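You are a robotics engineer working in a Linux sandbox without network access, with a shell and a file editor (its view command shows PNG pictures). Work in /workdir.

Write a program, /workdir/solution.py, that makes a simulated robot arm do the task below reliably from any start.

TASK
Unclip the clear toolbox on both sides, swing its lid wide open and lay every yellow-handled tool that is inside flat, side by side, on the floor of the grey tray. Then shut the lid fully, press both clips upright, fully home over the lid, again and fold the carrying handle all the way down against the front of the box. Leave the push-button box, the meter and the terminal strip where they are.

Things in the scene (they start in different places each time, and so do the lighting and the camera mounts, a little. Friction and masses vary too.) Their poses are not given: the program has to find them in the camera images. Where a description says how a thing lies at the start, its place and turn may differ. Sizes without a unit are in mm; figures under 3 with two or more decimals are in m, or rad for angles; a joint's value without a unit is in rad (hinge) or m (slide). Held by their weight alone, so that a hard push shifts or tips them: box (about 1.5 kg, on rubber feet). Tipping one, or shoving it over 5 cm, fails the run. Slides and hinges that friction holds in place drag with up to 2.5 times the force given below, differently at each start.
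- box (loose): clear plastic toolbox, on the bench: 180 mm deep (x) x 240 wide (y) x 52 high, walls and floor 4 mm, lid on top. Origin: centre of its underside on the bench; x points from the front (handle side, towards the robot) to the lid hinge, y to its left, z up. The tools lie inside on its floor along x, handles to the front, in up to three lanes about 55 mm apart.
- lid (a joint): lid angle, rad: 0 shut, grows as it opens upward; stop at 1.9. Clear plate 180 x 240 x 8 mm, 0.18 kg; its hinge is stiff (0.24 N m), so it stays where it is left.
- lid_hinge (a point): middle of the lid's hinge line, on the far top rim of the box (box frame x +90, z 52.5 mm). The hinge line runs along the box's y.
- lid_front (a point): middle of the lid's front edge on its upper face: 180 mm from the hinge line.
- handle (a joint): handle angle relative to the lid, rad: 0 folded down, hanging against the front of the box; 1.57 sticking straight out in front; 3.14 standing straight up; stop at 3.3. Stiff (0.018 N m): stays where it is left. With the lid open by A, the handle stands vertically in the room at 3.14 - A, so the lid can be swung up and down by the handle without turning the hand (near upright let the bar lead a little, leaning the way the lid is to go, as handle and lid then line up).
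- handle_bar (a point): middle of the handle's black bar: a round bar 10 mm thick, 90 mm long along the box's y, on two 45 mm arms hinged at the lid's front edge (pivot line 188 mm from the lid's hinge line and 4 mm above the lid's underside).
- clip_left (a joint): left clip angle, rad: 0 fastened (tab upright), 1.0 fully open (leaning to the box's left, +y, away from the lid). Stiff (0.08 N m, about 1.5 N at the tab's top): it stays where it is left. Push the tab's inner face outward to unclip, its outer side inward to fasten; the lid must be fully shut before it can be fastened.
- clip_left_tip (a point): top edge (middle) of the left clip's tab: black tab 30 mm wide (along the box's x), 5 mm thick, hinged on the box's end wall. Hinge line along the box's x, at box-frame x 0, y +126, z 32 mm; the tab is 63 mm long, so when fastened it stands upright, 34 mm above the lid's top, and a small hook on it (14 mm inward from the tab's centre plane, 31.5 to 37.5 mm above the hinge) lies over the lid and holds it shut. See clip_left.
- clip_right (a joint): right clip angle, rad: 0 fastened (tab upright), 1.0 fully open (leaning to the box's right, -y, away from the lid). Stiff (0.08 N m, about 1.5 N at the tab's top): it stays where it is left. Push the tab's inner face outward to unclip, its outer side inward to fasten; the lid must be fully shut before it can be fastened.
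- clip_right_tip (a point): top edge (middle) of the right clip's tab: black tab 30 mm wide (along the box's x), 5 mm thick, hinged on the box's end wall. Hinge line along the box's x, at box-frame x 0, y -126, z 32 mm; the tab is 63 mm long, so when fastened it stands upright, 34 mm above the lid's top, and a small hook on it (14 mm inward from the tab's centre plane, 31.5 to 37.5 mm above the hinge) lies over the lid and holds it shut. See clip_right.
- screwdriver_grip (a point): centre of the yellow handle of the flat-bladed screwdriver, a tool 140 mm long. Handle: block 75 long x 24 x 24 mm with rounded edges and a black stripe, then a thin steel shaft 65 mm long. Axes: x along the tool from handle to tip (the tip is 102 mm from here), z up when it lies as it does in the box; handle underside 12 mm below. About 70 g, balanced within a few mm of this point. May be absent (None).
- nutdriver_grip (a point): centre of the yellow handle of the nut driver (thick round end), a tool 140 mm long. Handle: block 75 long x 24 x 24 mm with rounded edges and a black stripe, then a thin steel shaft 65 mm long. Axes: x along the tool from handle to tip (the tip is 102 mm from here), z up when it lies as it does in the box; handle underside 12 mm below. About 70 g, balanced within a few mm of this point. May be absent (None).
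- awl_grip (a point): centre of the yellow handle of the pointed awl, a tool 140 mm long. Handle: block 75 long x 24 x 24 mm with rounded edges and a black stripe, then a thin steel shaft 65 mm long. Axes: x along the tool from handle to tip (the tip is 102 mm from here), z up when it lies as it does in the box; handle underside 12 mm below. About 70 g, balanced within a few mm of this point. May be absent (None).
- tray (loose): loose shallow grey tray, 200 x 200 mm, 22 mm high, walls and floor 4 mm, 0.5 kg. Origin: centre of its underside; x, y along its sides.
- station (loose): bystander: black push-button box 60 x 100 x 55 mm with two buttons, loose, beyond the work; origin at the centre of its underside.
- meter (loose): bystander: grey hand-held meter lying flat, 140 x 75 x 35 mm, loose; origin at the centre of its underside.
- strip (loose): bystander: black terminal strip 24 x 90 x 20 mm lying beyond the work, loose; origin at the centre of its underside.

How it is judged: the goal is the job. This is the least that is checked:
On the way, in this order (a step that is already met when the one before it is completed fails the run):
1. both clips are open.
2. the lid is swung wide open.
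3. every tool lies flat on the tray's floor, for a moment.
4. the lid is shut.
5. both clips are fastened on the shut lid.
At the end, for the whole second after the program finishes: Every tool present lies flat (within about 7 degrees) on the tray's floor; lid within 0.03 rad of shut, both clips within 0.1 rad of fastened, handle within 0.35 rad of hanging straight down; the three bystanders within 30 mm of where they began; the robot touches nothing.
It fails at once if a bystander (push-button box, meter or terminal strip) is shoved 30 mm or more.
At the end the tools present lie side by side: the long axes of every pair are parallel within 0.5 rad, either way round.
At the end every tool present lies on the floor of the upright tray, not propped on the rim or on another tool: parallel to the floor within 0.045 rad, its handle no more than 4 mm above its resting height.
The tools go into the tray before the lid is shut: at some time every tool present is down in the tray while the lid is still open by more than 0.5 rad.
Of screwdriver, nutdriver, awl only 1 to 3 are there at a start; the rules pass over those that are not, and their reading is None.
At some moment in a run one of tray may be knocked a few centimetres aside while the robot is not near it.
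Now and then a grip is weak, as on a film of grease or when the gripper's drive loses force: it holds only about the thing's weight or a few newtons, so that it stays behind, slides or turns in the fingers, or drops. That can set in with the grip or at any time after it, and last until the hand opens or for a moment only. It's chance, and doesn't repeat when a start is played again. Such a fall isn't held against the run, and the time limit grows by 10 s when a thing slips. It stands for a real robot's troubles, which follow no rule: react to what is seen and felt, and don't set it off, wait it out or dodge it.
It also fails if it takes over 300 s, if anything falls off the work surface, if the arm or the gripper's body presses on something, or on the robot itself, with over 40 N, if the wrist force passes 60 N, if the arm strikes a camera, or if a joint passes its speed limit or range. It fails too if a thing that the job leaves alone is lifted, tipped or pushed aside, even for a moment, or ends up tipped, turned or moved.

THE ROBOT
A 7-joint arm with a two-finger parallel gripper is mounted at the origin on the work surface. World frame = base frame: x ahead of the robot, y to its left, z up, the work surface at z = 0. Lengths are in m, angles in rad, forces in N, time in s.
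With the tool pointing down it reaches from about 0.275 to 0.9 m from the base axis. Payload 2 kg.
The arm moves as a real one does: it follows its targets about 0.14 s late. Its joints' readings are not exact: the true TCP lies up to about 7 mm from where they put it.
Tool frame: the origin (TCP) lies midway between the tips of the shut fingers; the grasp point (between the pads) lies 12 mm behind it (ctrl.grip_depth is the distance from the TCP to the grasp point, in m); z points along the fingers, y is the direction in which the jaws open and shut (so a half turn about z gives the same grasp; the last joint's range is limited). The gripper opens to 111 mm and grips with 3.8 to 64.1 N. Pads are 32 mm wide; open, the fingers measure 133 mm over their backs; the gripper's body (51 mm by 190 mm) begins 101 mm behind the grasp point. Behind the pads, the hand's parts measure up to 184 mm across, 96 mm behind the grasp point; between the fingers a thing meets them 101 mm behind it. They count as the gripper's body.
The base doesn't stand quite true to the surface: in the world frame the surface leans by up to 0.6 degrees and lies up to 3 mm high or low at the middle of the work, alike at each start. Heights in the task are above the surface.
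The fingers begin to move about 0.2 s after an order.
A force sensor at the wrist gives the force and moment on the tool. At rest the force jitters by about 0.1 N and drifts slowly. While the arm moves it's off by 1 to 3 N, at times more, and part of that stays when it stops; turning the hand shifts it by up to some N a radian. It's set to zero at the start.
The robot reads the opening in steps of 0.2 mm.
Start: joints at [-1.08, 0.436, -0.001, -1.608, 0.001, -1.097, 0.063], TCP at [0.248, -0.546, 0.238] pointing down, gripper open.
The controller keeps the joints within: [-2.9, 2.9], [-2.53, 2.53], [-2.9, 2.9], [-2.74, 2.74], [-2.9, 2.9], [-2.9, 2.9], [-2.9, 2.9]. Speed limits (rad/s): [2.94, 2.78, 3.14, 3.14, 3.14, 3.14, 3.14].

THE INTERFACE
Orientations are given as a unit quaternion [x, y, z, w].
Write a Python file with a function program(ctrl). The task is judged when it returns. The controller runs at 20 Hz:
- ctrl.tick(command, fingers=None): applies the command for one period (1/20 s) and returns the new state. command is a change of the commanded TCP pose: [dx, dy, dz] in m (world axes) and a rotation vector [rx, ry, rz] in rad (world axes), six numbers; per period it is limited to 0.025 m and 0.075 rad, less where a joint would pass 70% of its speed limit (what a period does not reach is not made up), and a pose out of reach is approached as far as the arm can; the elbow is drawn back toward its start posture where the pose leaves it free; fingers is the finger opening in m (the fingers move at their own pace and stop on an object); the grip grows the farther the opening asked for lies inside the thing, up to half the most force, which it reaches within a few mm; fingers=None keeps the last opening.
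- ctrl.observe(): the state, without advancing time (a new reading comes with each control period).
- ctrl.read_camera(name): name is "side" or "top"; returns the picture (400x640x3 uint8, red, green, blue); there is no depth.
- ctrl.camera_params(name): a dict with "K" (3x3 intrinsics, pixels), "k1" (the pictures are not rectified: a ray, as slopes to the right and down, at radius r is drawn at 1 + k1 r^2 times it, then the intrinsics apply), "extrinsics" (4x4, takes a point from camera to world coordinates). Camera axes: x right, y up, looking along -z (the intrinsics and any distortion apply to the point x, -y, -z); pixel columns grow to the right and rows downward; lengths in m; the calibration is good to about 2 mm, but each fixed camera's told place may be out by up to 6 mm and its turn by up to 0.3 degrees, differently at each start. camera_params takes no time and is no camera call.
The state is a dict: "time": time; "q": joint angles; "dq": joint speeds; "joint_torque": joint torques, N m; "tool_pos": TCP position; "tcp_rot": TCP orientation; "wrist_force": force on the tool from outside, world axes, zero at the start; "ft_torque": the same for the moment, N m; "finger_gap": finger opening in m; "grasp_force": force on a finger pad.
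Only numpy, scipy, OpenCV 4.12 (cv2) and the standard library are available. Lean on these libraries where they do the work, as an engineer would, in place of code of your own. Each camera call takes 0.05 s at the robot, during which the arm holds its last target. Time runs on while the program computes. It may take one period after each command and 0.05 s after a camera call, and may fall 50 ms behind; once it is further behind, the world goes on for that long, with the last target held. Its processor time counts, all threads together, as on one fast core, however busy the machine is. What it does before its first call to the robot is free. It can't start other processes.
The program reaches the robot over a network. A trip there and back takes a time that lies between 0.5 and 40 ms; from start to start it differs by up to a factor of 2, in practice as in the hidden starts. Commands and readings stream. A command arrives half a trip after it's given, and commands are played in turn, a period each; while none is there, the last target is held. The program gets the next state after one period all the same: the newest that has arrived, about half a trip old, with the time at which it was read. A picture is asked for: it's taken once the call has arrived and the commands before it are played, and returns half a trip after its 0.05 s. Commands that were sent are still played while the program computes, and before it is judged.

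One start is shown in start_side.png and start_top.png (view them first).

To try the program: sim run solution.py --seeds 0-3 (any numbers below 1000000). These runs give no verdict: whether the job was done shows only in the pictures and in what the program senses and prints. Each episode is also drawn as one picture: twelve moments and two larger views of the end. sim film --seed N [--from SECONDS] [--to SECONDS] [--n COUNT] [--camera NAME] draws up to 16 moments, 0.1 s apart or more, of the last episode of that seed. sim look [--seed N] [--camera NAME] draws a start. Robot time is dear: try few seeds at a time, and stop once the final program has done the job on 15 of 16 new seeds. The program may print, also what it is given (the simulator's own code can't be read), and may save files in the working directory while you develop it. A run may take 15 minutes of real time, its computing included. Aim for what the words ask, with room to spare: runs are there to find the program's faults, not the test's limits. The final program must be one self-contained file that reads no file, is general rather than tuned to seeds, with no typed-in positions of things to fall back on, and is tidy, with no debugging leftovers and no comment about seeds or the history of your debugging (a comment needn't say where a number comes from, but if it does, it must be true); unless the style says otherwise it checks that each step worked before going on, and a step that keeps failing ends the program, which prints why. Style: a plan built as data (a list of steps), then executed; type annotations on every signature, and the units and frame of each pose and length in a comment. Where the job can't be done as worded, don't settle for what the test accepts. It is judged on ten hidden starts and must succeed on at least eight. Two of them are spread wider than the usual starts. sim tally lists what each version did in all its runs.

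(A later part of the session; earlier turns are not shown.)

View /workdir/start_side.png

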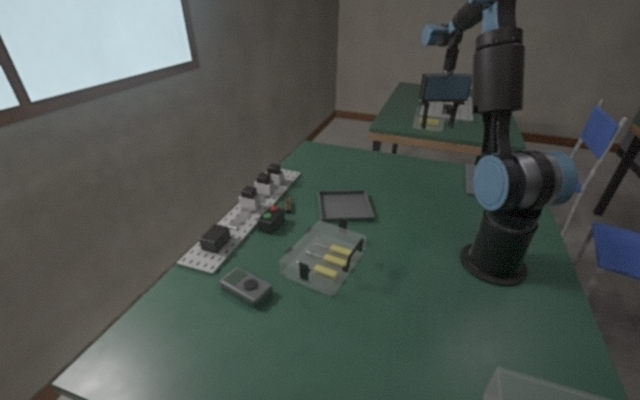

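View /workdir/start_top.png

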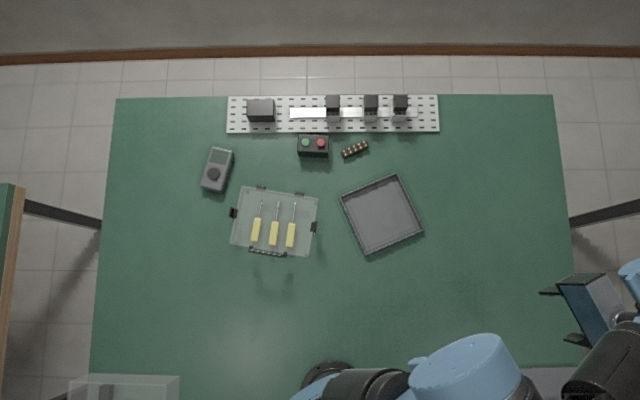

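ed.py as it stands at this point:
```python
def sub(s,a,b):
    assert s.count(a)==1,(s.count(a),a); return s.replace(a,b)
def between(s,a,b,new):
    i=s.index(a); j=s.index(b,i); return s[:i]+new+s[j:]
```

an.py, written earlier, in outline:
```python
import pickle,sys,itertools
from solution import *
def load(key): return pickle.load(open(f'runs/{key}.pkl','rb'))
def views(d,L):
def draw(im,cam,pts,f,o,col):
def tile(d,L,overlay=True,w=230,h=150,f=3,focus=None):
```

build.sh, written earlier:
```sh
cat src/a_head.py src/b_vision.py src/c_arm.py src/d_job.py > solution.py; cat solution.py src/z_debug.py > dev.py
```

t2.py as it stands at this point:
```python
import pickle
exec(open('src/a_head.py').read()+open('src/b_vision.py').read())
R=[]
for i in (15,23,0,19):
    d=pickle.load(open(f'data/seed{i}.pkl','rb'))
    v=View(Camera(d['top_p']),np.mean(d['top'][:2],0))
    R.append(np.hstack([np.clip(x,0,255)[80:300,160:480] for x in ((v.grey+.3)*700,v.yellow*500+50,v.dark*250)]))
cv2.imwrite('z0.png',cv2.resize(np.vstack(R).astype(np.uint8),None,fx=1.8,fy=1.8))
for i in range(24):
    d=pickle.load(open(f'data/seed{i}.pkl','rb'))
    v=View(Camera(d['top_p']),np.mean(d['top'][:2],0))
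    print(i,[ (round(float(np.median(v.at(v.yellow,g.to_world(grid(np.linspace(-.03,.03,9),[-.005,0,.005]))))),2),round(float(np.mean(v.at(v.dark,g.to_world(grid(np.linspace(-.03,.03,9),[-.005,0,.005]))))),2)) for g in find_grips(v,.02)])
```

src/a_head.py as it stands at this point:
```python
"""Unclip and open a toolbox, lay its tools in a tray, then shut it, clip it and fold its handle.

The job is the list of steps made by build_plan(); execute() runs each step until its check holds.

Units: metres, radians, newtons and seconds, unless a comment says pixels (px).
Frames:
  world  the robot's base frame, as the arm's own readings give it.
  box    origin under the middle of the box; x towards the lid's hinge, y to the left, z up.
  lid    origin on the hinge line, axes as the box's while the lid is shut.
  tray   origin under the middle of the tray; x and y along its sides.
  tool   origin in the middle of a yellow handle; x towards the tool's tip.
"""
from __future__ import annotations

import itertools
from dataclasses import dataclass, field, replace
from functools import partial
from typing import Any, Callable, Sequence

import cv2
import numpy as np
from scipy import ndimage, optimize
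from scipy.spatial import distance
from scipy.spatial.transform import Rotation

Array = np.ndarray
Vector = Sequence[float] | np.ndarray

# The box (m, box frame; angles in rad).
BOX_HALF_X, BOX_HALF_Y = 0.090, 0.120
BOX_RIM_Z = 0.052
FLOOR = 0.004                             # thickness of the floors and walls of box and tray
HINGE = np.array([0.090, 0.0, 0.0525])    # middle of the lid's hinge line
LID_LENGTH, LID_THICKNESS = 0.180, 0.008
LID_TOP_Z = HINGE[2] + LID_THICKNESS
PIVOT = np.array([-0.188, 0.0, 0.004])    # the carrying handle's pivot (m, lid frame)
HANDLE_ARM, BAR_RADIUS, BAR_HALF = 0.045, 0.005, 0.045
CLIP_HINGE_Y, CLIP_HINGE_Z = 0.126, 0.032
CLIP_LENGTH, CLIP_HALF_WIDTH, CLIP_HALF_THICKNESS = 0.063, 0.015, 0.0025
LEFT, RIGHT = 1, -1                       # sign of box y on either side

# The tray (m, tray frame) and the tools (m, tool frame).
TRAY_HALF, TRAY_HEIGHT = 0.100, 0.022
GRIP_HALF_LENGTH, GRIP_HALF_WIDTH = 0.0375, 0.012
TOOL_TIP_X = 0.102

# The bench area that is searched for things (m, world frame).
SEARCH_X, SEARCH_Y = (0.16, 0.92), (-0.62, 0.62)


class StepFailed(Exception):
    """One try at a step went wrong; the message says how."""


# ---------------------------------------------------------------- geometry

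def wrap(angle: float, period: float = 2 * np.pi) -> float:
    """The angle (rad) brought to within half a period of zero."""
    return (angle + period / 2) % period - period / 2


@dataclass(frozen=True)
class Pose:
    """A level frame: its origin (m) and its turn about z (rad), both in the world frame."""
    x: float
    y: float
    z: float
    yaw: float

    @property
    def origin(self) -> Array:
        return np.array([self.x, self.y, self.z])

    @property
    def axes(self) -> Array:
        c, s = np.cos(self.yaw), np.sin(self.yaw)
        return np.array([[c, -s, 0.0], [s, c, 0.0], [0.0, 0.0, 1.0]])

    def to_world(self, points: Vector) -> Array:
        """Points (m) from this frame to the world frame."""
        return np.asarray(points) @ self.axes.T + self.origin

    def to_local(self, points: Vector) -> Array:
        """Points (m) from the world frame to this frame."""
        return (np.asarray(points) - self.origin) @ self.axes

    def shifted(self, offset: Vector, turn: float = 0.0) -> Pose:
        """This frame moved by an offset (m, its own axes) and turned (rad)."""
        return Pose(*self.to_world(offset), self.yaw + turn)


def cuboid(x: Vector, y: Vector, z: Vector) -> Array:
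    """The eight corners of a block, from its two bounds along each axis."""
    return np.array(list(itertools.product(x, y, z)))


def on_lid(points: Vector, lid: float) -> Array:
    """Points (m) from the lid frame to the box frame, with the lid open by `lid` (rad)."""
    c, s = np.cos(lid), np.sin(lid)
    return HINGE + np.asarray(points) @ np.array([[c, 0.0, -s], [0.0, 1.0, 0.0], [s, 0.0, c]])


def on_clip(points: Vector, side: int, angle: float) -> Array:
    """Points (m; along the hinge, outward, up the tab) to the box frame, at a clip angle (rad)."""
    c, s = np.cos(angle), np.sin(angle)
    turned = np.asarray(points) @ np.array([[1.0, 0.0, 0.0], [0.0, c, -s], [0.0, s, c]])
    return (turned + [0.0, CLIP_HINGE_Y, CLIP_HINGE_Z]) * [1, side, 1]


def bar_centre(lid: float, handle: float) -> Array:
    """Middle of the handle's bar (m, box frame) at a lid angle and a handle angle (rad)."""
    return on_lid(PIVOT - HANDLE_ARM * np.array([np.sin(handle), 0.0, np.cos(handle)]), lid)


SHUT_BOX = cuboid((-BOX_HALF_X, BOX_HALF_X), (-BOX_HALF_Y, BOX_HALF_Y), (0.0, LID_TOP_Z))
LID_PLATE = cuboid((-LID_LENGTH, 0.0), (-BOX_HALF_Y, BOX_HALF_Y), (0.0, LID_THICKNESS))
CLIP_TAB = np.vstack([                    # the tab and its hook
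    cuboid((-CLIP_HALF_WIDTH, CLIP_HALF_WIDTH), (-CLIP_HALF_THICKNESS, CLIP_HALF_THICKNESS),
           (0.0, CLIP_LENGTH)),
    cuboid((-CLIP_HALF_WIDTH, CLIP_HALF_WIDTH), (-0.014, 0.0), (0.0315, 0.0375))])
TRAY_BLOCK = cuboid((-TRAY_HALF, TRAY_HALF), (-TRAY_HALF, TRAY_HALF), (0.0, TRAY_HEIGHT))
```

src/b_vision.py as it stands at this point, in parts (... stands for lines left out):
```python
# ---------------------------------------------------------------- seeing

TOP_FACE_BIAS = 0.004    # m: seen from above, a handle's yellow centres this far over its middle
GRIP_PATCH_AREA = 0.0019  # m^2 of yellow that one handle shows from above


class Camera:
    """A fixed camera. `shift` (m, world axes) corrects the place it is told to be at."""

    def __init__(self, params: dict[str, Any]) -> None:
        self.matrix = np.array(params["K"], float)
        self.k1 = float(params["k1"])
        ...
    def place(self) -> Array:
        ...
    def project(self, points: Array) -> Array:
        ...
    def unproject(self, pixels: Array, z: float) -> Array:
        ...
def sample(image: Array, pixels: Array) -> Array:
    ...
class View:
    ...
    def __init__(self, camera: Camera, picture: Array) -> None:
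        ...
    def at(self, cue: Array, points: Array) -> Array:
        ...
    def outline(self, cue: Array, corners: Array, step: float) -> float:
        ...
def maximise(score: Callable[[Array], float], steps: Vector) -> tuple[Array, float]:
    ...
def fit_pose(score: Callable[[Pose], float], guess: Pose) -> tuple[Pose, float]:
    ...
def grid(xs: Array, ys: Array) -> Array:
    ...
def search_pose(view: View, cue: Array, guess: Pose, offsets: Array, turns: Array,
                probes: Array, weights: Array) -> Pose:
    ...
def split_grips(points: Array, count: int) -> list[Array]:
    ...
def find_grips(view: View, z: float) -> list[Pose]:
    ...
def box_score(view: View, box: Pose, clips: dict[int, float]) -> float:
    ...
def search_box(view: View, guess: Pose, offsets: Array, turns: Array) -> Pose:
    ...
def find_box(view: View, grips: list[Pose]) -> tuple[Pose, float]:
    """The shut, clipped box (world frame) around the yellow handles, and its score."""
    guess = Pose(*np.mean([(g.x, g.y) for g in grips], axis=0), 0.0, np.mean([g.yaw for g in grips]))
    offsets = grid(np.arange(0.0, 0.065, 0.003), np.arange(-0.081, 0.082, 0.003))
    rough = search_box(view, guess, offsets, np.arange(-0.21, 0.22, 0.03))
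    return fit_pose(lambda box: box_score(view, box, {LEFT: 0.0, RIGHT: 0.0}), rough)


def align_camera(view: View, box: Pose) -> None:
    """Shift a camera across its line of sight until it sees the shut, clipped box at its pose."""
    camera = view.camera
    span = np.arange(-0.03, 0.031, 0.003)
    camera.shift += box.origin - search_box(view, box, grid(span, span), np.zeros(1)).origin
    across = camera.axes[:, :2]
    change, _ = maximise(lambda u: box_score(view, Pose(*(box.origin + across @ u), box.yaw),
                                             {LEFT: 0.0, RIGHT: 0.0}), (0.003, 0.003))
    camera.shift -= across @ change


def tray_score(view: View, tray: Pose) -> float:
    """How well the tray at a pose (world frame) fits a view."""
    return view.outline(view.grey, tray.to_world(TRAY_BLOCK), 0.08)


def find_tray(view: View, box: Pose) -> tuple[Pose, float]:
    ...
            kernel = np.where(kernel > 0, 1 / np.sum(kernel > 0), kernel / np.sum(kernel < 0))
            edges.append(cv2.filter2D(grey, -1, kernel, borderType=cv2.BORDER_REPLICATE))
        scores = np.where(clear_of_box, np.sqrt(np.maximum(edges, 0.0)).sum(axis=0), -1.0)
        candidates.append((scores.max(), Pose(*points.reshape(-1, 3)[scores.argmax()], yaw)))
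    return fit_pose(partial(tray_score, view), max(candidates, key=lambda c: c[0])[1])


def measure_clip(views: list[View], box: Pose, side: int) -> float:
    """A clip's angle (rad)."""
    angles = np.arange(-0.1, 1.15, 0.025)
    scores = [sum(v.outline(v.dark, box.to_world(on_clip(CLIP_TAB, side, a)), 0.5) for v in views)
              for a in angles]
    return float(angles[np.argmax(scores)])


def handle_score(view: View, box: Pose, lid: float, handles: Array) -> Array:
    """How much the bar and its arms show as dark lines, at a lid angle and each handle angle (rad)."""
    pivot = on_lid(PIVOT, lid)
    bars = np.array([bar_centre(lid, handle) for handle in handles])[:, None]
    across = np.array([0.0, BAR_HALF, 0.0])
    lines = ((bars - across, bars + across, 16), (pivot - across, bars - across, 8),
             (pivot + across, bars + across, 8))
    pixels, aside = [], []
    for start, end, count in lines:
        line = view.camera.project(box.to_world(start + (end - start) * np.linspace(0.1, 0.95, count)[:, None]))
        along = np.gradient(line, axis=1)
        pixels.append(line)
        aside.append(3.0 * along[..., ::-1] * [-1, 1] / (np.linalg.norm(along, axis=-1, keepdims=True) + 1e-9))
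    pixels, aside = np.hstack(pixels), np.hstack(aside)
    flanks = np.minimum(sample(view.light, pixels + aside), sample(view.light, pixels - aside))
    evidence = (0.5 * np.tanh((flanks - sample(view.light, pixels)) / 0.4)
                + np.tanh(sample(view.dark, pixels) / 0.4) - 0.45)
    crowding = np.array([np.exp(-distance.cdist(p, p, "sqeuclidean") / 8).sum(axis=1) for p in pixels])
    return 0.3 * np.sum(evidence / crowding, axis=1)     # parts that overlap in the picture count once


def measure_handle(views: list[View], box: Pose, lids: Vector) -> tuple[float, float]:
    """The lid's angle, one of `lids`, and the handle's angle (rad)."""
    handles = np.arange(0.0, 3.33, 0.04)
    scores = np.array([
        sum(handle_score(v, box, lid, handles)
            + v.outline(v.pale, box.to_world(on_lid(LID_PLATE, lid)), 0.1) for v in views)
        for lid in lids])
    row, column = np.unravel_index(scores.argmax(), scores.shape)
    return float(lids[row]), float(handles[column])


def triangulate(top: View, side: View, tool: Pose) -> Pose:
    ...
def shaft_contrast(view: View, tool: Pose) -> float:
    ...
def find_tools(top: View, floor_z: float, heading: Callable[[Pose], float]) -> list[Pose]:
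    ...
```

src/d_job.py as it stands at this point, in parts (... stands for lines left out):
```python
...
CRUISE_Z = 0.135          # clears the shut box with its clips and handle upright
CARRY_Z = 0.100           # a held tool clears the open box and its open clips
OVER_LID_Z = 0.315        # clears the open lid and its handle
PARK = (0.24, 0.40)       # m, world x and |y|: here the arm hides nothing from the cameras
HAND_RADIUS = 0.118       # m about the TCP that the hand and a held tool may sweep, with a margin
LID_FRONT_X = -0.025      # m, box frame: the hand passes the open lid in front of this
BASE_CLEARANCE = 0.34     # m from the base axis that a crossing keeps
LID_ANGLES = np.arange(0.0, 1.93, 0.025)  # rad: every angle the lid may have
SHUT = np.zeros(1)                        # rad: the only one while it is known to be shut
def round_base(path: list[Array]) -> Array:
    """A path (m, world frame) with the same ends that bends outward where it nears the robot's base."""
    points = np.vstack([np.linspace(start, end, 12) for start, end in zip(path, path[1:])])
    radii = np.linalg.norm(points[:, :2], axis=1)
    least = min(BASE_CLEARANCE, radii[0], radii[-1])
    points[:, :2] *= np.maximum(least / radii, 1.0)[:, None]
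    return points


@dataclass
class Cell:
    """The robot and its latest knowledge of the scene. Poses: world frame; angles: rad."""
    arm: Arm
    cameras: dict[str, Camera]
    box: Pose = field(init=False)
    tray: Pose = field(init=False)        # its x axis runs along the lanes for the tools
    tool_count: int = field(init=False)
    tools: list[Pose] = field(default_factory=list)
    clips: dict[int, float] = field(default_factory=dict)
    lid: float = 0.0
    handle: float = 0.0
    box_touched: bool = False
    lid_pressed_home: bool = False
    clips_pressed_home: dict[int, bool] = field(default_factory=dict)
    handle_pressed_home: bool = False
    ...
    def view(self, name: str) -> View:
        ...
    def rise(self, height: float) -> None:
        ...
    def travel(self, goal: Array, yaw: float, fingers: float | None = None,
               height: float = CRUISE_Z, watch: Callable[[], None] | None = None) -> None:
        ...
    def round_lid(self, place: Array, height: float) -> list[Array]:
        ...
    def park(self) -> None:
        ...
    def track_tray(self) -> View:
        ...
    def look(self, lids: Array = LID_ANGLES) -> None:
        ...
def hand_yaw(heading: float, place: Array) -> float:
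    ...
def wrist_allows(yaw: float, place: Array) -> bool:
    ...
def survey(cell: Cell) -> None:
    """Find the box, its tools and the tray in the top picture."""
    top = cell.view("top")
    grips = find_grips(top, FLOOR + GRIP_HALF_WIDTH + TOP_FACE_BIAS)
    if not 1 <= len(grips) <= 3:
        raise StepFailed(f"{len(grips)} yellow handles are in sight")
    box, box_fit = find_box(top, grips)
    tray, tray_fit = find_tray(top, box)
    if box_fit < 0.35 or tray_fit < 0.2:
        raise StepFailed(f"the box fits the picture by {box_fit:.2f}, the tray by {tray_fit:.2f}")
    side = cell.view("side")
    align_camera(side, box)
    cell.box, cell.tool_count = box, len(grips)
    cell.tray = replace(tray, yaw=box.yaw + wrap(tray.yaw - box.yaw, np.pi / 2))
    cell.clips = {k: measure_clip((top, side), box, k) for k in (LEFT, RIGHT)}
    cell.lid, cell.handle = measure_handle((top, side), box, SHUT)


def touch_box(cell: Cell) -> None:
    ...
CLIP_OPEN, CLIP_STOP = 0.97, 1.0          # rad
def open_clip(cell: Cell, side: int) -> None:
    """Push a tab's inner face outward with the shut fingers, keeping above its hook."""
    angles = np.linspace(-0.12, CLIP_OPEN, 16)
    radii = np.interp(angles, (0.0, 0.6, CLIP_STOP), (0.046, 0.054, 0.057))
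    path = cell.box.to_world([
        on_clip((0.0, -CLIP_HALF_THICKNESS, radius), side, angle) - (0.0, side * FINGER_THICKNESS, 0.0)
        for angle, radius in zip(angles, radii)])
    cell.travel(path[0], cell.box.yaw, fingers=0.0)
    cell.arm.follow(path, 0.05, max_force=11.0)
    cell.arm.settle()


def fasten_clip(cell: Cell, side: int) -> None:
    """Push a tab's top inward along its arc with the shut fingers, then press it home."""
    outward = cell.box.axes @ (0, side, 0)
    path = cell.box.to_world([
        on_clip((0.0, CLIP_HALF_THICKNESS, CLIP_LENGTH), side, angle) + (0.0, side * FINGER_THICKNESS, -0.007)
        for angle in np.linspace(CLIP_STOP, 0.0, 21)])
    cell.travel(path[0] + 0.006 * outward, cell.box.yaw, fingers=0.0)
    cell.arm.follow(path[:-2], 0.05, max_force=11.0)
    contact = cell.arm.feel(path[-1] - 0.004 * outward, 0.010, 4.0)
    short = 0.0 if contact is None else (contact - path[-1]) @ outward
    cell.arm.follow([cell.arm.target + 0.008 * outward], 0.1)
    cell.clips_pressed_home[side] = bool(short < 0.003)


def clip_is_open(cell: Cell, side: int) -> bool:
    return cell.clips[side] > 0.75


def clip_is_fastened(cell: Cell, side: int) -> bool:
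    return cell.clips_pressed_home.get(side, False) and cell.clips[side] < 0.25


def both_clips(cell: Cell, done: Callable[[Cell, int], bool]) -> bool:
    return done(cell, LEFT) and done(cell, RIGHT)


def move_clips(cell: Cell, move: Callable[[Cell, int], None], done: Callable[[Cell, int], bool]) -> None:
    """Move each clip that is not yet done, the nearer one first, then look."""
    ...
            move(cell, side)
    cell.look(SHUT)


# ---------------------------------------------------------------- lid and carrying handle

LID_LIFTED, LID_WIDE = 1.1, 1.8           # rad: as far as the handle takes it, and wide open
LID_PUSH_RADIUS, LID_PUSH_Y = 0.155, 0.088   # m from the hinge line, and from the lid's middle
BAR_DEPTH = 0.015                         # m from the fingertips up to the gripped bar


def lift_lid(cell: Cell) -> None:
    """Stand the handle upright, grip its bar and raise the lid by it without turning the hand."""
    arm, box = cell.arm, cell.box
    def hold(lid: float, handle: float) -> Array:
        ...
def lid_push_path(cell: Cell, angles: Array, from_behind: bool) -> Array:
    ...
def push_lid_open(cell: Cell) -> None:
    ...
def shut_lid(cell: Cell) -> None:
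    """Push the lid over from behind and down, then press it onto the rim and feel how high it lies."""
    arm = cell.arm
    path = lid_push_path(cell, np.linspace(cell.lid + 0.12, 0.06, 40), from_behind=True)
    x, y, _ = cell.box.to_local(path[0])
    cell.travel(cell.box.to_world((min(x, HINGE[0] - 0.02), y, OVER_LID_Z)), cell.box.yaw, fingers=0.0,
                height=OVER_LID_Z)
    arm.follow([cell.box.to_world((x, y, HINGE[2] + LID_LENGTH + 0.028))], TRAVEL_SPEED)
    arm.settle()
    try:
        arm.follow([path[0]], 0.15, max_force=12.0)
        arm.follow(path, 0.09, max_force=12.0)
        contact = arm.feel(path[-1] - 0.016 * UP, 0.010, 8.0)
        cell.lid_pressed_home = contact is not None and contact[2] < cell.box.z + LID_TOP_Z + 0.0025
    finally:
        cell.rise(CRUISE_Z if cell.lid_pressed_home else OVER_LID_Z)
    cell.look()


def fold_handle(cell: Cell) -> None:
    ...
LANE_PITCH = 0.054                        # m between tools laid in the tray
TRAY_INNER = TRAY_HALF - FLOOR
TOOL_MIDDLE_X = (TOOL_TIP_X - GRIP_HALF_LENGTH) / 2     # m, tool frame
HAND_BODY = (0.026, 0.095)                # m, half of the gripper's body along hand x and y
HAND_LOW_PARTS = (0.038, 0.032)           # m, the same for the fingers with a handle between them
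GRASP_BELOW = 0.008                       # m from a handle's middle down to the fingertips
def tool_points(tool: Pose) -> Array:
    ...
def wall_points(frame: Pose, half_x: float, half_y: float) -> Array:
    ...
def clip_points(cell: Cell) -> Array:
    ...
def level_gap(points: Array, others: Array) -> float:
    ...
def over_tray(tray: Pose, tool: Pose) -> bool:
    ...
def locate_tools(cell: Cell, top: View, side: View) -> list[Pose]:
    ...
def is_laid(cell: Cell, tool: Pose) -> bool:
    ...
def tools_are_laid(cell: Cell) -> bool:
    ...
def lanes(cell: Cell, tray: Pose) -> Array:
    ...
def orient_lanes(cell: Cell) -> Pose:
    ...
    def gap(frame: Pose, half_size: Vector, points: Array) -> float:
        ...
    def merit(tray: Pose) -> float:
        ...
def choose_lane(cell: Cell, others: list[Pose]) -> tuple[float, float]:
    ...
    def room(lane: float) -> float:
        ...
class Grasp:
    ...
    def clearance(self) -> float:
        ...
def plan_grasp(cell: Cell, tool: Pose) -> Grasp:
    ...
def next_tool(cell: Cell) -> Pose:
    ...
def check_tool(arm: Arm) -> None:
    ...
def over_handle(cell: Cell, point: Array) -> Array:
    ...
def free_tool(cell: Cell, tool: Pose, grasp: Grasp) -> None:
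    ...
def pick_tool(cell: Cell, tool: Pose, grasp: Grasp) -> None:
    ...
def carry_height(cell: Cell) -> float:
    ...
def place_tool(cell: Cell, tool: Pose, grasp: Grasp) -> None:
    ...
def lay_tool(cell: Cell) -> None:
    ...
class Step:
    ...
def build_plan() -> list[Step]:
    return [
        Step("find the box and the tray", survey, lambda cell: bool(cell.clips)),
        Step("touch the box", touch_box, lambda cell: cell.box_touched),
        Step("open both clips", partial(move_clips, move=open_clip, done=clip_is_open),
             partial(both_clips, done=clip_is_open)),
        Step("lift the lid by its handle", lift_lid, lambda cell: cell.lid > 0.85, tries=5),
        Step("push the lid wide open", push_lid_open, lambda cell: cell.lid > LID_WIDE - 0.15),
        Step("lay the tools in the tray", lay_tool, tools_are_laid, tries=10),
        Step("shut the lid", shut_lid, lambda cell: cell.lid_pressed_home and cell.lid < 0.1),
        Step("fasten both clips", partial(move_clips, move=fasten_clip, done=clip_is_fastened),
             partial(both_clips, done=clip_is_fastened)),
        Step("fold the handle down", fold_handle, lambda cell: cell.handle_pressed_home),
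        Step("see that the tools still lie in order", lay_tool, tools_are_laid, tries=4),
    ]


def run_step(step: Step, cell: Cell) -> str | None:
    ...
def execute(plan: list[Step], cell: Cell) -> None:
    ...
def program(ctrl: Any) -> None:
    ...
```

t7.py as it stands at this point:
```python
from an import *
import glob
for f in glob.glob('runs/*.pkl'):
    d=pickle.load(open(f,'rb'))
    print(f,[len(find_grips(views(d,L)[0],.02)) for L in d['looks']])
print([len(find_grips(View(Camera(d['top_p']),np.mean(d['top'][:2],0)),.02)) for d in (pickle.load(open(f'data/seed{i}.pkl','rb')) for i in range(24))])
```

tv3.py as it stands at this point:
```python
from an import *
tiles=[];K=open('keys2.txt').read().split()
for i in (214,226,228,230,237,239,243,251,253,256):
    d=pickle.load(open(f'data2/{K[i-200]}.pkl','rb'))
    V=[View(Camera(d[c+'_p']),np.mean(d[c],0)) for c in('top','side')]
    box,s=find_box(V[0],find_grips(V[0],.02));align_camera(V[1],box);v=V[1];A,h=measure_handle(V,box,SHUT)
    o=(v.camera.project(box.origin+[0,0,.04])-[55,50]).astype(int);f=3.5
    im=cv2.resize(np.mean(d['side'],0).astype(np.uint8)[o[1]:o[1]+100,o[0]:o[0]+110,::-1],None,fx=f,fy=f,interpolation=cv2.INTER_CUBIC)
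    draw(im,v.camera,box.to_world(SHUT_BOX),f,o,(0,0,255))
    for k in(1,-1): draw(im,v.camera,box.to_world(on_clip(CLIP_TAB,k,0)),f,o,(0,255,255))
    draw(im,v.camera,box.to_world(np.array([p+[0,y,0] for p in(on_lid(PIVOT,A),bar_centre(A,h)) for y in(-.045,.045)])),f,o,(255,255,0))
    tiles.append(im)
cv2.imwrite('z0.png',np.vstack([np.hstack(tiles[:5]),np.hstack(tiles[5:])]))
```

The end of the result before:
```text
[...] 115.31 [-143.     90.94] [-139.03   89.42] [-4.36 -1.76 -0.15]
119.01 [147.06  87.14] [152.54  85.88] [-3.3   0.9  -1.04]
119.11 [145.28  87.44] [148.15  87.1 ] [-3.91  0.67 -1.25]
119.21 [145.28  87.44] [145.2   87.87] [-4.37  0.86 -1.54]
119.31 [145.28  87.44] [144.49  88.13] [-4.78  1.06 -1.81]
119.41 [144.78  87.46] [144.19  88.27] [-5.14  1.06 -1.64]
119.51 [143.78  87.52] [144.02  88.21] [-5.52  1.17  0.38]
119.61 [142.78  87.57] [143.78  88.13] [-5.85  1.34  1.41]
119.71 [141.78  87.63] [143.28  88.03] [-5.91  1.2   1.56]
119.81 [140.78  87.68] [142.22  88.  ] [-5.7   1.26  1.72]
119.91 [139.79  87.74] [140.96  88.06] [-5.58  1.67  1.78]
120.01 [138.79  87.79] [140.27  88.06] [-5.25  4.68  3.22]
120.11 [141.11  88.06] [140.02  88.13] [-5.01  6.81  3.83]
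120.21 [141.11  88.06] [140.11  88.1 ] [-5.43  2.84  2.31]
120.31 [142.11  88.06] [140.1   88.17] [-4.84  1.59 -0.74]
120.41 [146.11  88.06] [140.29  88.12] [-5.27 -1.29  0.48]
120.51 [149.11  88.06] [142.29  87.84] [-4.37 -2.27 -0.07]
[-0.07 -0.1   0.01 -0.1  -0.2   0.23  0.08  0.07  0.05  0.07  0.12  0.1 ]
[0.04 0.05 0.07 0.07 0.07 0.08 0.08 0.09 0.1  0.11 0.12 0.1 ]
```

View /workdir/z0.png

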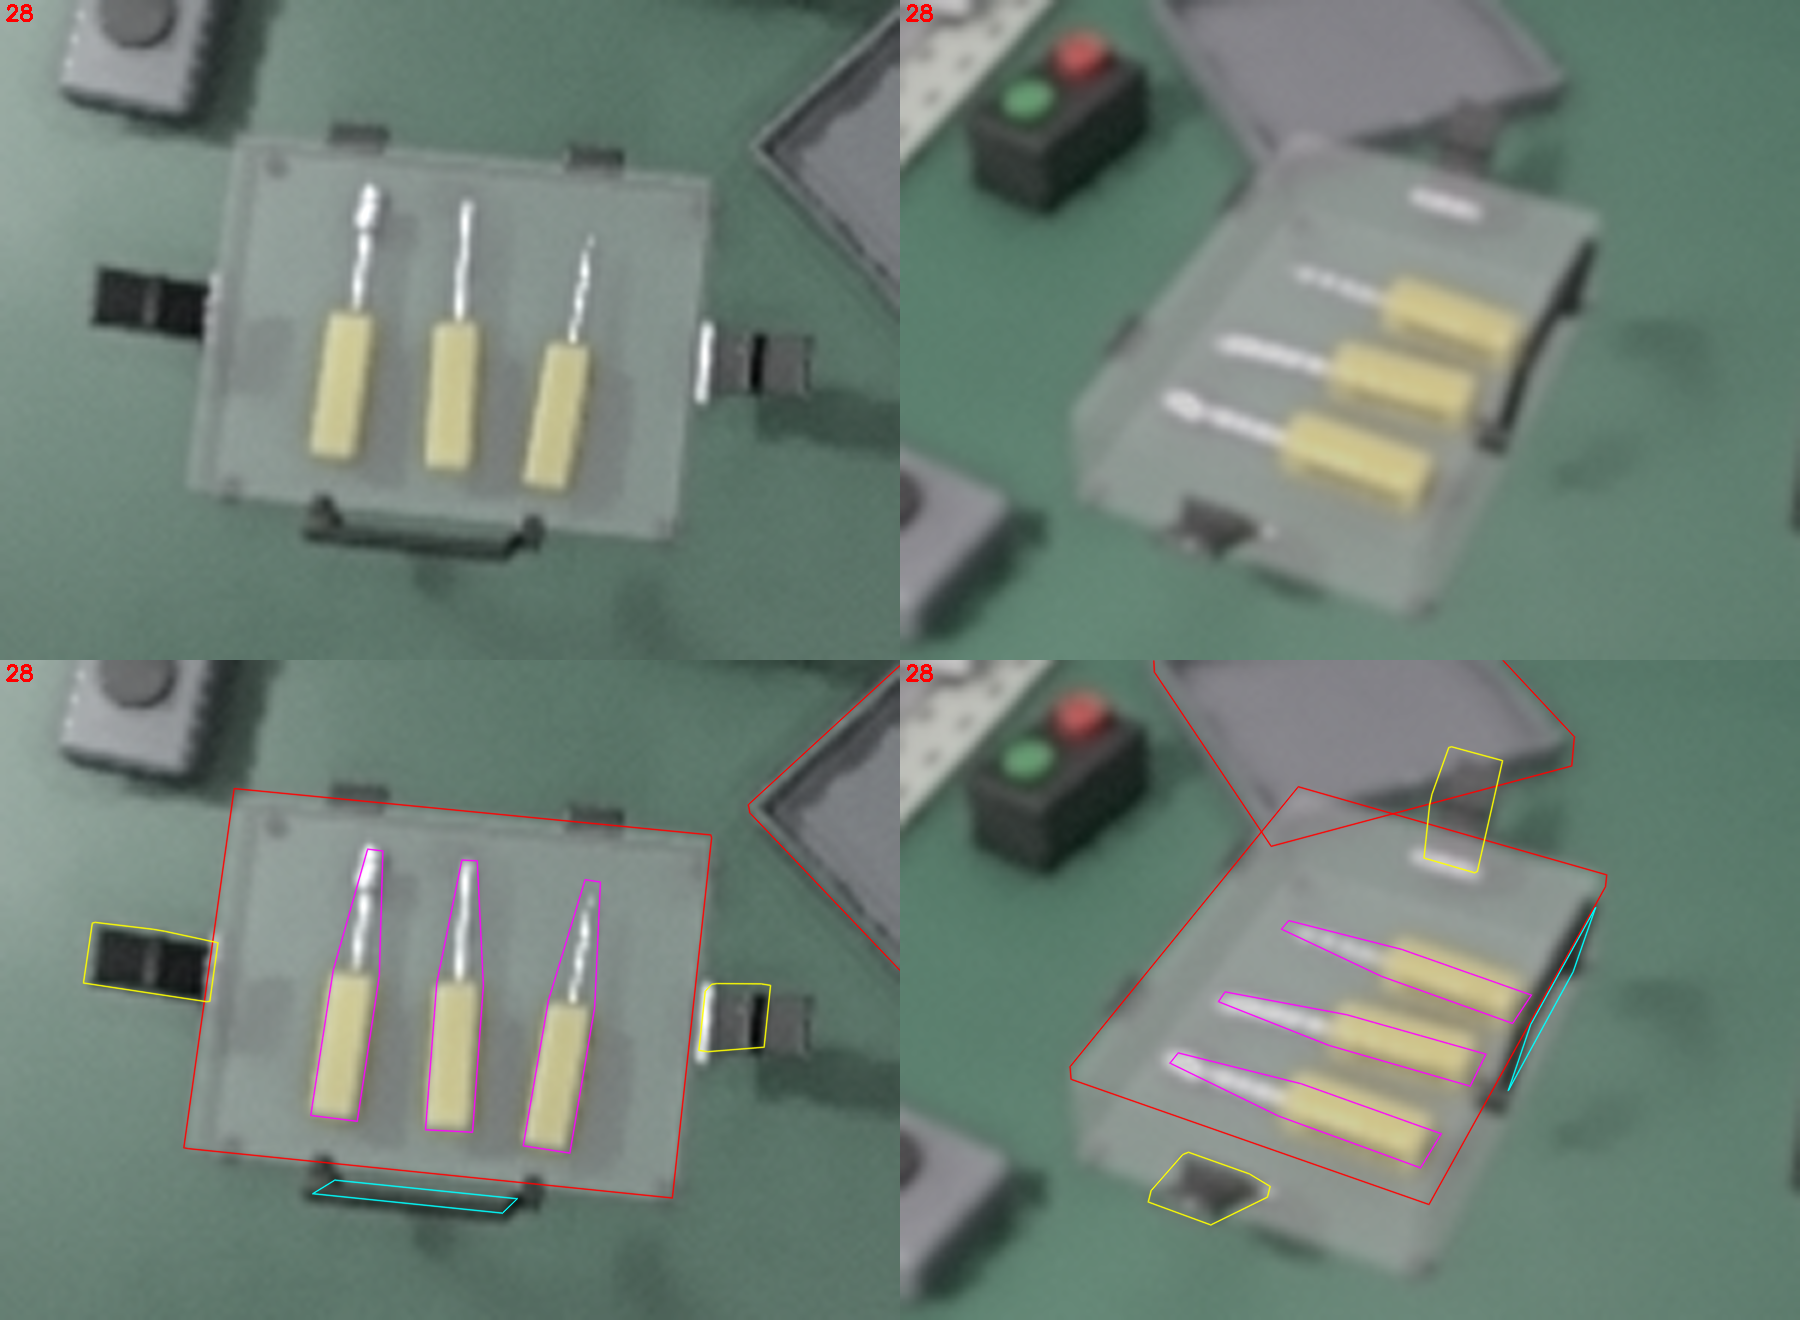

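```bash
cd /workdir; python3 - <<'E'
from ed import *
s=open('src/a_head.py').read()
s=sub(s,"TRAY_BLOCK =","GRIP_BLOCK = cuboid((-GRIP_HALF_LENGTH, GRIP_HALF_LENGTH), *[(-GRIP_HALF_WIDTH, GRIP_HALF_WIDTH)] * 2)\nTRAY_BLOCK =")
open('src/a_head.py','w').write(s)
s=open('src/b_vision.py').read()
s=between(s,"def align_camera","def tray_score",'''def align_camera(view: View, box: Pose, tools: list[Pose]) -> None:
    """Shift a camera until it sees the shut, clipped box and its tools at their poses (world frame)."""
    camera = view.camera
    span = np.arange(-0.03, 0.031, 0.003)
    camera.shift += box.origin - search_box(view, box, grid(span, span), np.zeros(1)).origin
    across = camera.axes[:, :2]

    def score(change: Array) -> float:
        offset = across @ change
        grips = [view.outline(view.yellow, tool.to_world(GRIP_BLOCK) + offset, 0.08) for tool in tools]
        return box_score(view, Pose(*(box.origin + offset), box.yaw), CLIPPED) + float(np.mean(grips))

    camera.shift -= across @ maximise(score, (0.004, 0.004))[0]


''')
s=sub(s,"box_score(view, box, {LEFT: 0.0, RIGHT: 0.0})","box_score(view, box, CLIPPED)")
s=sub(s,"shows from above\n","shows from above\nCLIPPED = {LEFT: 0.0, RIGHT: 0.0}         # rad\n")
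s=between(s,"def measure_clip","def handle_score",'''def measure_clip(views: Sequence[View], box: Pose, side: int) -> float:
    """A clip's angle (rad). Its glossy tab may be as bright as the bench, so its greyness counts too."""
    def score(angle: float) -> float:
        tab = box.to_world(on_clip(CLIP_TAB, side, angle))
        return sum(view.outline(view.dark, tab, 0.5) + view.outline(view.grey, tab, 0.08) for view in views)

    return float(max(np.arange(-0.1, 1.11, 0.025), key=score))


''')
s=s.replace("def measure_handle(views: list[View]","def measure_handle(views: Sequence[View]")
open('src/b_vision.py','w').write(s)
s=open('src/d_job.py').read()
s=sub(s,"    align_camera(side, box)\n","    align_camera(side, box, [replace(grip, z=grip.z - TOP_FACE_BIAS) for grip in grips])\n")
s=between(s,"    cell.arm.follow(path[:-2]","    cell.arm.follow([cell.arm.target + 0.008",'''    cell.arm.follow(path, 0.05, max_force=11.0)
    contact = cell.arm.feel(path[-1] - 0.003 * outward, 0.010, 2.5)
    short = ((cell.arm.position if contact is None else contact) - path[-1]) @ outward
''')
s=sub(s,"LID_PUSH_Y = 0.155,","LID_PUSH_Y = 0.162,")
open('src/d_job.py','w').write(s)
E
sh build.sh; sed -i 's/box,s=find_box(V\[0\],find_grips(V\[0\],.02));align_camera(V\[1\],box)/g=find_grips(V[0],.02);box,s=find_box(V[0],g);align_camera(V[1],box,[replace(q,z=.016) for q in g])/' tv3.py; python3 tv3.py; cat > t11.py <<'E'
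from an import *
import glob
for f in sorted(glob.glob('runs/*.pkl')):
    d=pickle.load(open(f,'rb'));o=[]
    for L in (d['looks'][0],d['looks'][2],d['looks'][-3],d['looks'][-2]):
        V=views(d,L);box=Pose(*L['box'])
        o.append('%5.2f %5.2f'%tuple(measure_clip(V,box,k) for k in(1,-1)))
    print(f,' | '.join(o))
E
python3 t11.py
```

View /workdir/z0.png

```text
runs/0.325291.pkl  0.05  0.02 |  1.00  0.95 |  1.00  1.00 |  1.00  0.97
runs/0.328302.pkl  0.07 -0.00 |  1.02  1.10 |  1.02  1.10 |  0.07 -0.00
runs/0.328611.pkl  0.07 -0.00 |  1.07  1.10 |  0.07 -0.00 |  0.07 -0.00
runs/0.329218.pkl  0.05  0.02 |  1.00  1.05 |  1.00  1.05 |  0.05  0.02
runs/0.332947.pkl  0.05  0.02 |  1.00  1.02 |  1.00  1.05 |  1.00  1.02
runs/0.336068.pkl -0.00  0.05 |  0.87  0.95 |  0.87  0.95 | -0.03  0.02
runs/0.337936.pkl  0.10 -0.03 |  1.00  1.07 |  1.02  1.07 |  0.12 -0.05
runs/0.338551.pkl  0.05 -0.00 |  1.02  0.80 |  1.02  1.00 |  0.07 -0.05
runs/0.340078.pkl  0.02  0.02 |  0.95  1.05 |  0.95  1.05 |  0.95  1.07
runs/0.343416.pkl  0.05  0.05 |  1.05  1.05 |  1.07  1.05 |  0.05  0.05
runs/0.348148.pkl  0.05 -0.00 |  1.02  1.10 |  1.05  1.10 |  1.05  1.10
runs/0.349128.pkl  0.02 -0.00 |  1.02  0.97 |  0.97  1.00 |  0.05 -0.00
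runs/0.349289.pkl  0.02 -0.08 |  0.97  1.07 |  1.05  1.10 |  1.02  1.10
runs/0.355704.pkl -0.00 -0.00 |  1.00  1.00 |  1.00  0.92 |  0.05 -0.03
runs/0.359747.pkl  0.07 -0.00 |  1.02  1.00 |  1.00  1.02 |  0.07 -0.00
runs/0.360201.pkl -0.00  0.02 |  0.97  0.97 |  0.97  0.97 |  0.97  0.97
runs/0.360375.pkl  0.05  0.02 |  0.92  0.87 |  0.95  0.87 |  0.05  0.02
runs/0.360533.pkl  0.02 -0.00 |  0.97  0.85 |  0.95  0.85 |  0.95  0.85
runs/0.361029.pkl  0.10  0.02 |  0.92  1.05 |  1.00  1.07 |  0.97  1.07
```

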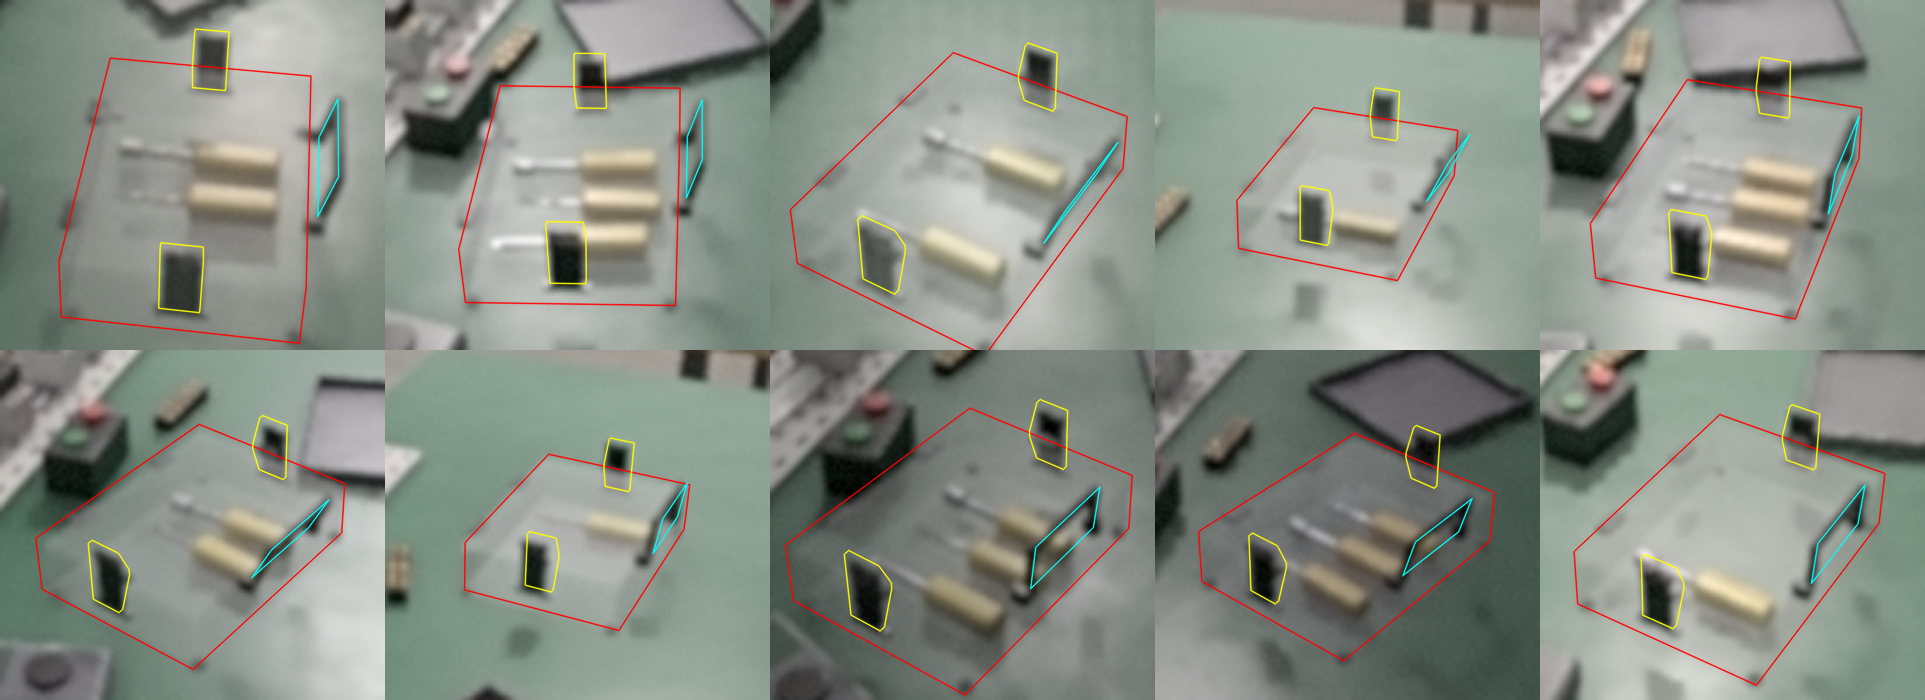

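```bash
cd /workdir; python3 - <<'E'
from ed import *
s=open('src/d_job.py').read()
s=sub(s,"    cell.arm.follow(path, 0.05, max_force=11.0)\n    cell.arm.settle()\n","    cell.arm.follow(path, 0.05, max_force=11.0)\n    cell.arm.settle()\n    cell.clip_sweeps[side] += 1\n")
s=between(s,"    short = ((cell.arm","def both_clips",'''    cell.clips_pressed_home[side] = contact is not None and (contact - path[-1]) @ outward < 0.003
    cell.arm.follow([cell.arm.target + 0.008 * outward], 0.1)


def clip_is_open(cell: Cell, side: int) -> bool:
    """Seen wide open; or, once the fingers have swept its whole arc twice, seen clear of the lid."""
    return cell.clips[side] > (0.75 if cell.clip_sweeps[side] < 2 else 0.4)


def clip_is_fastened(cell: Cell, side: int) -> bool:
    """Felt to stand upright against its stop."""
    return cell.clips_pressed_home[side]


''')
s=sub(s,"    cell.arm.follow(path, 0.05, max_force=11.0)\n    contact = cell.arm.feel(path[-1] - 0.003 * outward, 0.010, 2.5)",
"    cell.arm.follow(path, 0.05, max_force=11.0)\n    cell.arm.pause(0.2)\n    cell.arm.follow([path[-1] + 0.004 * outward], 0.05)      # let go, so that the stop is felt alone\n    contact = cell.arm.feel(path[-1] - 0.005 * outward, 0.010, 3.0)")
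s=sub(s,"    clips_pressed_home: dict[int, bool] = field(default_factory=dict)\n","    clip_sweeps: dict[int, int] = field(default_factory=lambda: {LEFT: 0, RIGHT: 0})\n    clips_pressed_home: dict[int, bool] = field(default_factory=lambda: {LEFT: False, RIGHT: False})\n")
s=sub(s,"else OVER_LID_Z)\n    cell.look()","else OVER_LID_Z)\n    cell.look(SHUT if cell.lid_pressed_home else LID_ANGLES)")
s=sub(s,"cell.lid_pressed_home and cell.lid < 0.1","cell.lid_pressed_home")
open('src/d_job.py','w').write(s)
E
sh build.sh; cat > t12.py <<'E'
from an import *
import glob
R=[]
for f in sorted(glob.glob('runs/*.pkl')):
    d=pickle.load(open(f,'rb'))
    for L in d['looks'][4:]:
        v=views(d,L)[0]
        for t in L['tools']:
            t=Pose(*t);R.append((shaft_contrast(v,t),shaft_contrast(v,t.shifted((0,0,0),np.pi)),L['lid'],float(f[5:13]),L['t']))
R=np.array(R);np.set_printoptions(precision=3)
print(len(R),np.percentile(R[:,:2],[0,5,50,95,100],axis=0));m=R[:,1]-1.5*R[:,0]-.02;print(R[np.argsort(-m)[:6]],np.sort(m)[-6:])
E
python3 t12.py; sim run dev.py --seeds 222,238,240
```

```text
340 [[0.022 0.   ]
 [0.041 0.002]
 [0.163 0.007]
 [0.439 0.03 ]
 [0.547 0.073]]
[[  0.022   0.003   1.8     0.361 121.8  ]
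 [  0.022   0.      1.775   0.36   42.733]
 [  0.025   0.003   1.8     0.349  42.417]
 [  0.028   0.005   1.8     0.34   92.158]
 [  0.028   0.003   1.8     0.361  42.425]
 [  0.031   0.005   1.8     0.361  57.692]] [-0.061 -0.058 -0.057 -0.055 -0.053 -0.05 ]
seed 222: ran (134.92 s, 4.38 s of it while the program computed)
  peaks (forces smoothed over 0.04 s; joint_speed as a share of its limit): {'wrist_N': 35.14, 'joint_speed': 0.6}
  printed:
    key 0.337936
      0.0 box (611 -89 0 0.43) tray (489 253 0 0.82) lid 0.00 h 2.68 clips 0.10 -0.03 
      17.9 box (614 -92 4 0.43) tray (492 250 4 0.82) lid 0.00 h 2.68 clips 0.10 -0.03 
      shift [ 2.342 -2.382  3.628]
      27.1 box (614 -92 4 0.43) tray (492 250 4 0.82) lid 0.00 h 2.68 clips 1.05 1.10 B(-33 -56 16 -3.10) B(-39 -0 16 0.03) B(-37 58 16 -0.02)
      37.6 box (614 -92 4 0.43) tray (394 253 4 0.82) lid 1.10 h 2.04 clips 1.05 1.10 B(-35 -57 16 0.03) B(-41 -2 16 0.05) B(-40 56 16 -0.01)
      44.6 box (614 -92 4 0.43) tray (394 253 4 0.82) lid 1.85 h 1.76 clips 1.05 1.10 B(-35 -57 16 0.05) B(-42 -1 16 0.04) B(-41 56 16 -0.02)
      61.8 box (614 -92 4 0.43) tray (394 253 4 0.82) lid 1.85 h 1.76 clips 1.05 1.10 B(-35 -57 16 0.05) B(-42 -2 16 0.04) T(-39 53 16 0.01)
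      79.2 box (614 -92 4 0.43) tray (394 253 4 0.82) lid 1.85 h 1.76 clips 1.05 1.10 B(-35 -57 16 0.04) T(-39 -0 16 0.00) T(-39 53 16 0.00)
      96.8 box (614 -92 4 0.43) tray (394 253 4 0.82) lid 1.85 h 1.76 clips 1.05 1.10 T(-38 -54 16 0.02) T(-39 -1 16 0.00) T(-39 53 16 0.01)
      109.2 box (614 -92 4 0.43) tray (394 253 4 0.82) lid 0.00 h 1.84 clips 1.05 1.10 T(-39 -54 16 0.01) T(-39 -0 16 0.00) T(-39 53 16 0.01)
      123.0 box (614 -92 4 0.43) tray (394 253 4 0.82) lid 0.00 h 1.84 clips 0.07 -0.00 T(-39 -54 16 0.01) T(-39 -0 16 0.00) T(-38 53 16 0.01)
      133.1 box (614 -92 4 0.43) tray (394 253 4 0.82) lid 0.00 h 0.24 clips 0.07 -0.00 T(-39 -54 16 0.01) T(-39 -1 16 0.00) T(-39 53 16 0.01)
    Done: the tools lie in the tray, and the box is shut, clipped and its handle folded.
      feels: place_tool [-107.8  442.2    6.7]; place_tool [-87.4 392.3   6.2]; place_tool [-66.9 342.3   6. ]; shut_lid [-55.3  87.6  60.5]; fasten_clip [   0.3 -139.6   88.1]; fasten_clip [  0.1 137.9  88.8]; fold_handle [-121.6   -0.5    7.2]
seed 238: ran (136.49 s, 4.12 s of it while the program computed)
  peaks (forces smoothed over 0.04 s; joint_speed as a share of its limit): {'wrist_N': 23.52, 'joint_speed': 0.53}
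  printed:
    key 0.360201
      0.0 box (492 235 0 -0.07) tray (597 -49 0 -0.79) lid 0.00 h 2.96 clips -0.00 0.02 
      19.6 box (504 234 2 -0.07) tray (608 -50 2 -0.79) lid 0.00 h 2.96 clips -0.00 0.02 
      shift [11.676 -1.094  1.954]
      28.5 box (504 234 2 -0.07) tray (608 -50 2 -0.79) lid 0.00 h 2.96 clips 0.97 0.97 B(-29 57 16 -0.02) B(-29 1 16 0.05) B(-34 -53 16 -0.05)
      38.5 box (504 234 2 -0.07) tray (608 -50 2 -0.79) lid 1.10 h 2.04 clips 1.00 0.97 B(-30 57 16 -0.00) B(-30 1 16 0.07) B(-35 -53 16 -0.05)
      44.8 box (504 234 2 -0.07) tray (608 -50 2 -0.79) lid 1.78 h 2.36 clips 1.00 0.97 B(-30 57 16 0.01) B(-30 1 16 0.07) B(-35 -53 16 -0.05)
      62.2 box (504 234 2 -0.07) tray (608 -50 2 -0.79) lid 1.78 h 2.36 clips 1.00 0.97 T(-31 -52 16 0.01) B(-30 57 16 0.01) B(-30 1 16 0.06)
      81.1 box (504 234 2 -0.07) tray (608 -50 2 -0.79) lid 1.78 h 2.36 clips 1.00 0.97 T(-31 2 16 0.01) T(-31 -52 16 0.01) B(-30 57 16 -0.00)
      100.6 box (504 234 2 -0.07) tray (608 -50 2 -0.79) lid 1.78 h 2.36 clips 1.00 0.97 T(-31 55 16 0.03) T(-30 2 16 0.01) T(-31 -52 16 0.01)
      112.3 box (504 234 2 -0.07) tray (608 -50 2 -0.79) lid 0.00 h 2.04 clips 1.00 0.97 T(-32 56 16 0.01) T(-31 2 16 0.01) T(-31 -52 16 0.01)
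      125.5 box (504 234 2 -0.07) tray (608 -50 2 -0.79) lid 0.00 h 2.04 clips -0.00 0.02 T(-32 56 16 0.01) T(-31 2 16 0.01) T(-31 -52 16 0.01)
      134.6 box (504 234 2 -0.07) tray (608 -50 2 -0.79) lid 0.00 h 0.04 clips -0.00 0.02 T(-32 56 16 0.01) T(-31 2 16 0.01) T(-31 -52 16 0.01)
    Done: the tools lie in the tray, and the box is shut, clipped and its handle folded.
      feels: place_tool [  64.8 -295.7    9. ]; place_tool [ 100.2 -255.     9. ]; place_tool [ 135.7 -214.3   13.1]; shut_lid [-55.1 -88.5  61.2]; fasten_clip [  0.2 138.9  88. ]; fasten_clip [   0.  -138.8   88.6]; fold_handle [-118.9   -0.4    7. ]
seed 240: ran (136.05 s, 4.43 s of it while the program computed)
  peaks (forces smoothed over 0.04 s; joint_speed as a share of its limit): {'wrist_N': 35.2, 'joint_speed': 0.63}
  printed:
    key 0.347766
      0.0 box (552 -89 0 0.16) tray (451 157 0 0.08) lid 0.00 h 3.08 clips 0.05 0.02 
      18.1 box (560 -90 4 0.16) tray (458 156 4 0.08) lid 0.00 h 3.08 clips 0.05 0.02 
      shift [ 7.284 -0.433  3.747]
      26.9 box (560 -90 4 0.16) tray (458 156 4 0.08) lid 0.00 h 3.08 clips 1.00 1.07 B(-35 -52 16 -3.13) B(-32 53 16 -3.10)
      36.9 box (560 -90 4 0.16) tray (458 156 4 0.08) lid 1.10 h 2.12 clips 1.00 1.10 B(-36 -52 16 0.01) B(-32 53 16 0.04)
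      43.8 box (560 -90 4 0.16) tray (458 156 4 0.08) lid 1.80 h 2.16 clips 1.00 1.10 B(-36 -52 16 0.00) B(-32 53 16 0.04)
    lay the tools in the tray: the tool slipped from the fingers
      54.0 box (560 -90 4 0.16) tray (458 156 4 0.08) lid 1.80 h 2.16 clips 1.00 1.10 B(-36 -52 16 0.01) B(-32 56 16 0.04)
    lay the tools in the tray: the tool slipped from the fingers
      64.3 box (560 -90 4 0.16) tray (458 156 4 0.08) lid 1.80 h 2.16 clips 1.00 1.10 B(-36 -52 16 0.01) B(-32 59 16 0.07)
      81.0 box (560 -90 4 0.16) tray (458 156 4 0.08) lid 1.80 h 2.16 clips 1.00 1.10 B(-36 -52 16 0.01) T(-35 28 16 0.02)
      98.3 box (560 -90 4 0.16) tray (458 156 4 0.08) lid 1.78 h 2.40 clips 1.00 1.10 T(-36 -26 16 -0.02) T(-35 28 16 0.02)
      110.4 box (560 -90 4 0.16) tray (458 156 4 0.08) lid 0.00 h 2.04 clips 1.00 1.10 T(-36 -26 16 -0.02) T(-34 28 16 0.01)
      124.1 box (560 -90 4 0.16) tray (458 156 4 0.08) lid 0.00 h 2.08 clips 0.05 -0.00 T(-36 -26 16 -0.02) T(-34 28 16 0.02)
      134.2 box (560 -90 4 0.16) tray (458 156 4 0.08) lid 0.00 h 0.00 clips 0.05 0.02 T(-36 -26 16 -0.01) T(-34 28 16 0.01)
    Done: the tools lie in the tray, and the box is shut, clipped and its handle folded.
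      feels: place_tool [-89.7 288.6   6.8]; place_tool [-94.4 234.8   6.1]; shut_lid [-55.3  87.6  60.2]; fasten_clip [  -0.1 -139.5   87.9]; fasten_clip [  0.2 138.4  88.7]; fold_handle [-120.1   -0.4    7. ]
seed 222 drawn, picture: /workdir/pics/film_113_222.png
seed 238 drawn, picture: /workdir/pics/film_113_238.png
seed 240 drawn, picture: /workdir/pics/film_113_240.png
3 run
```

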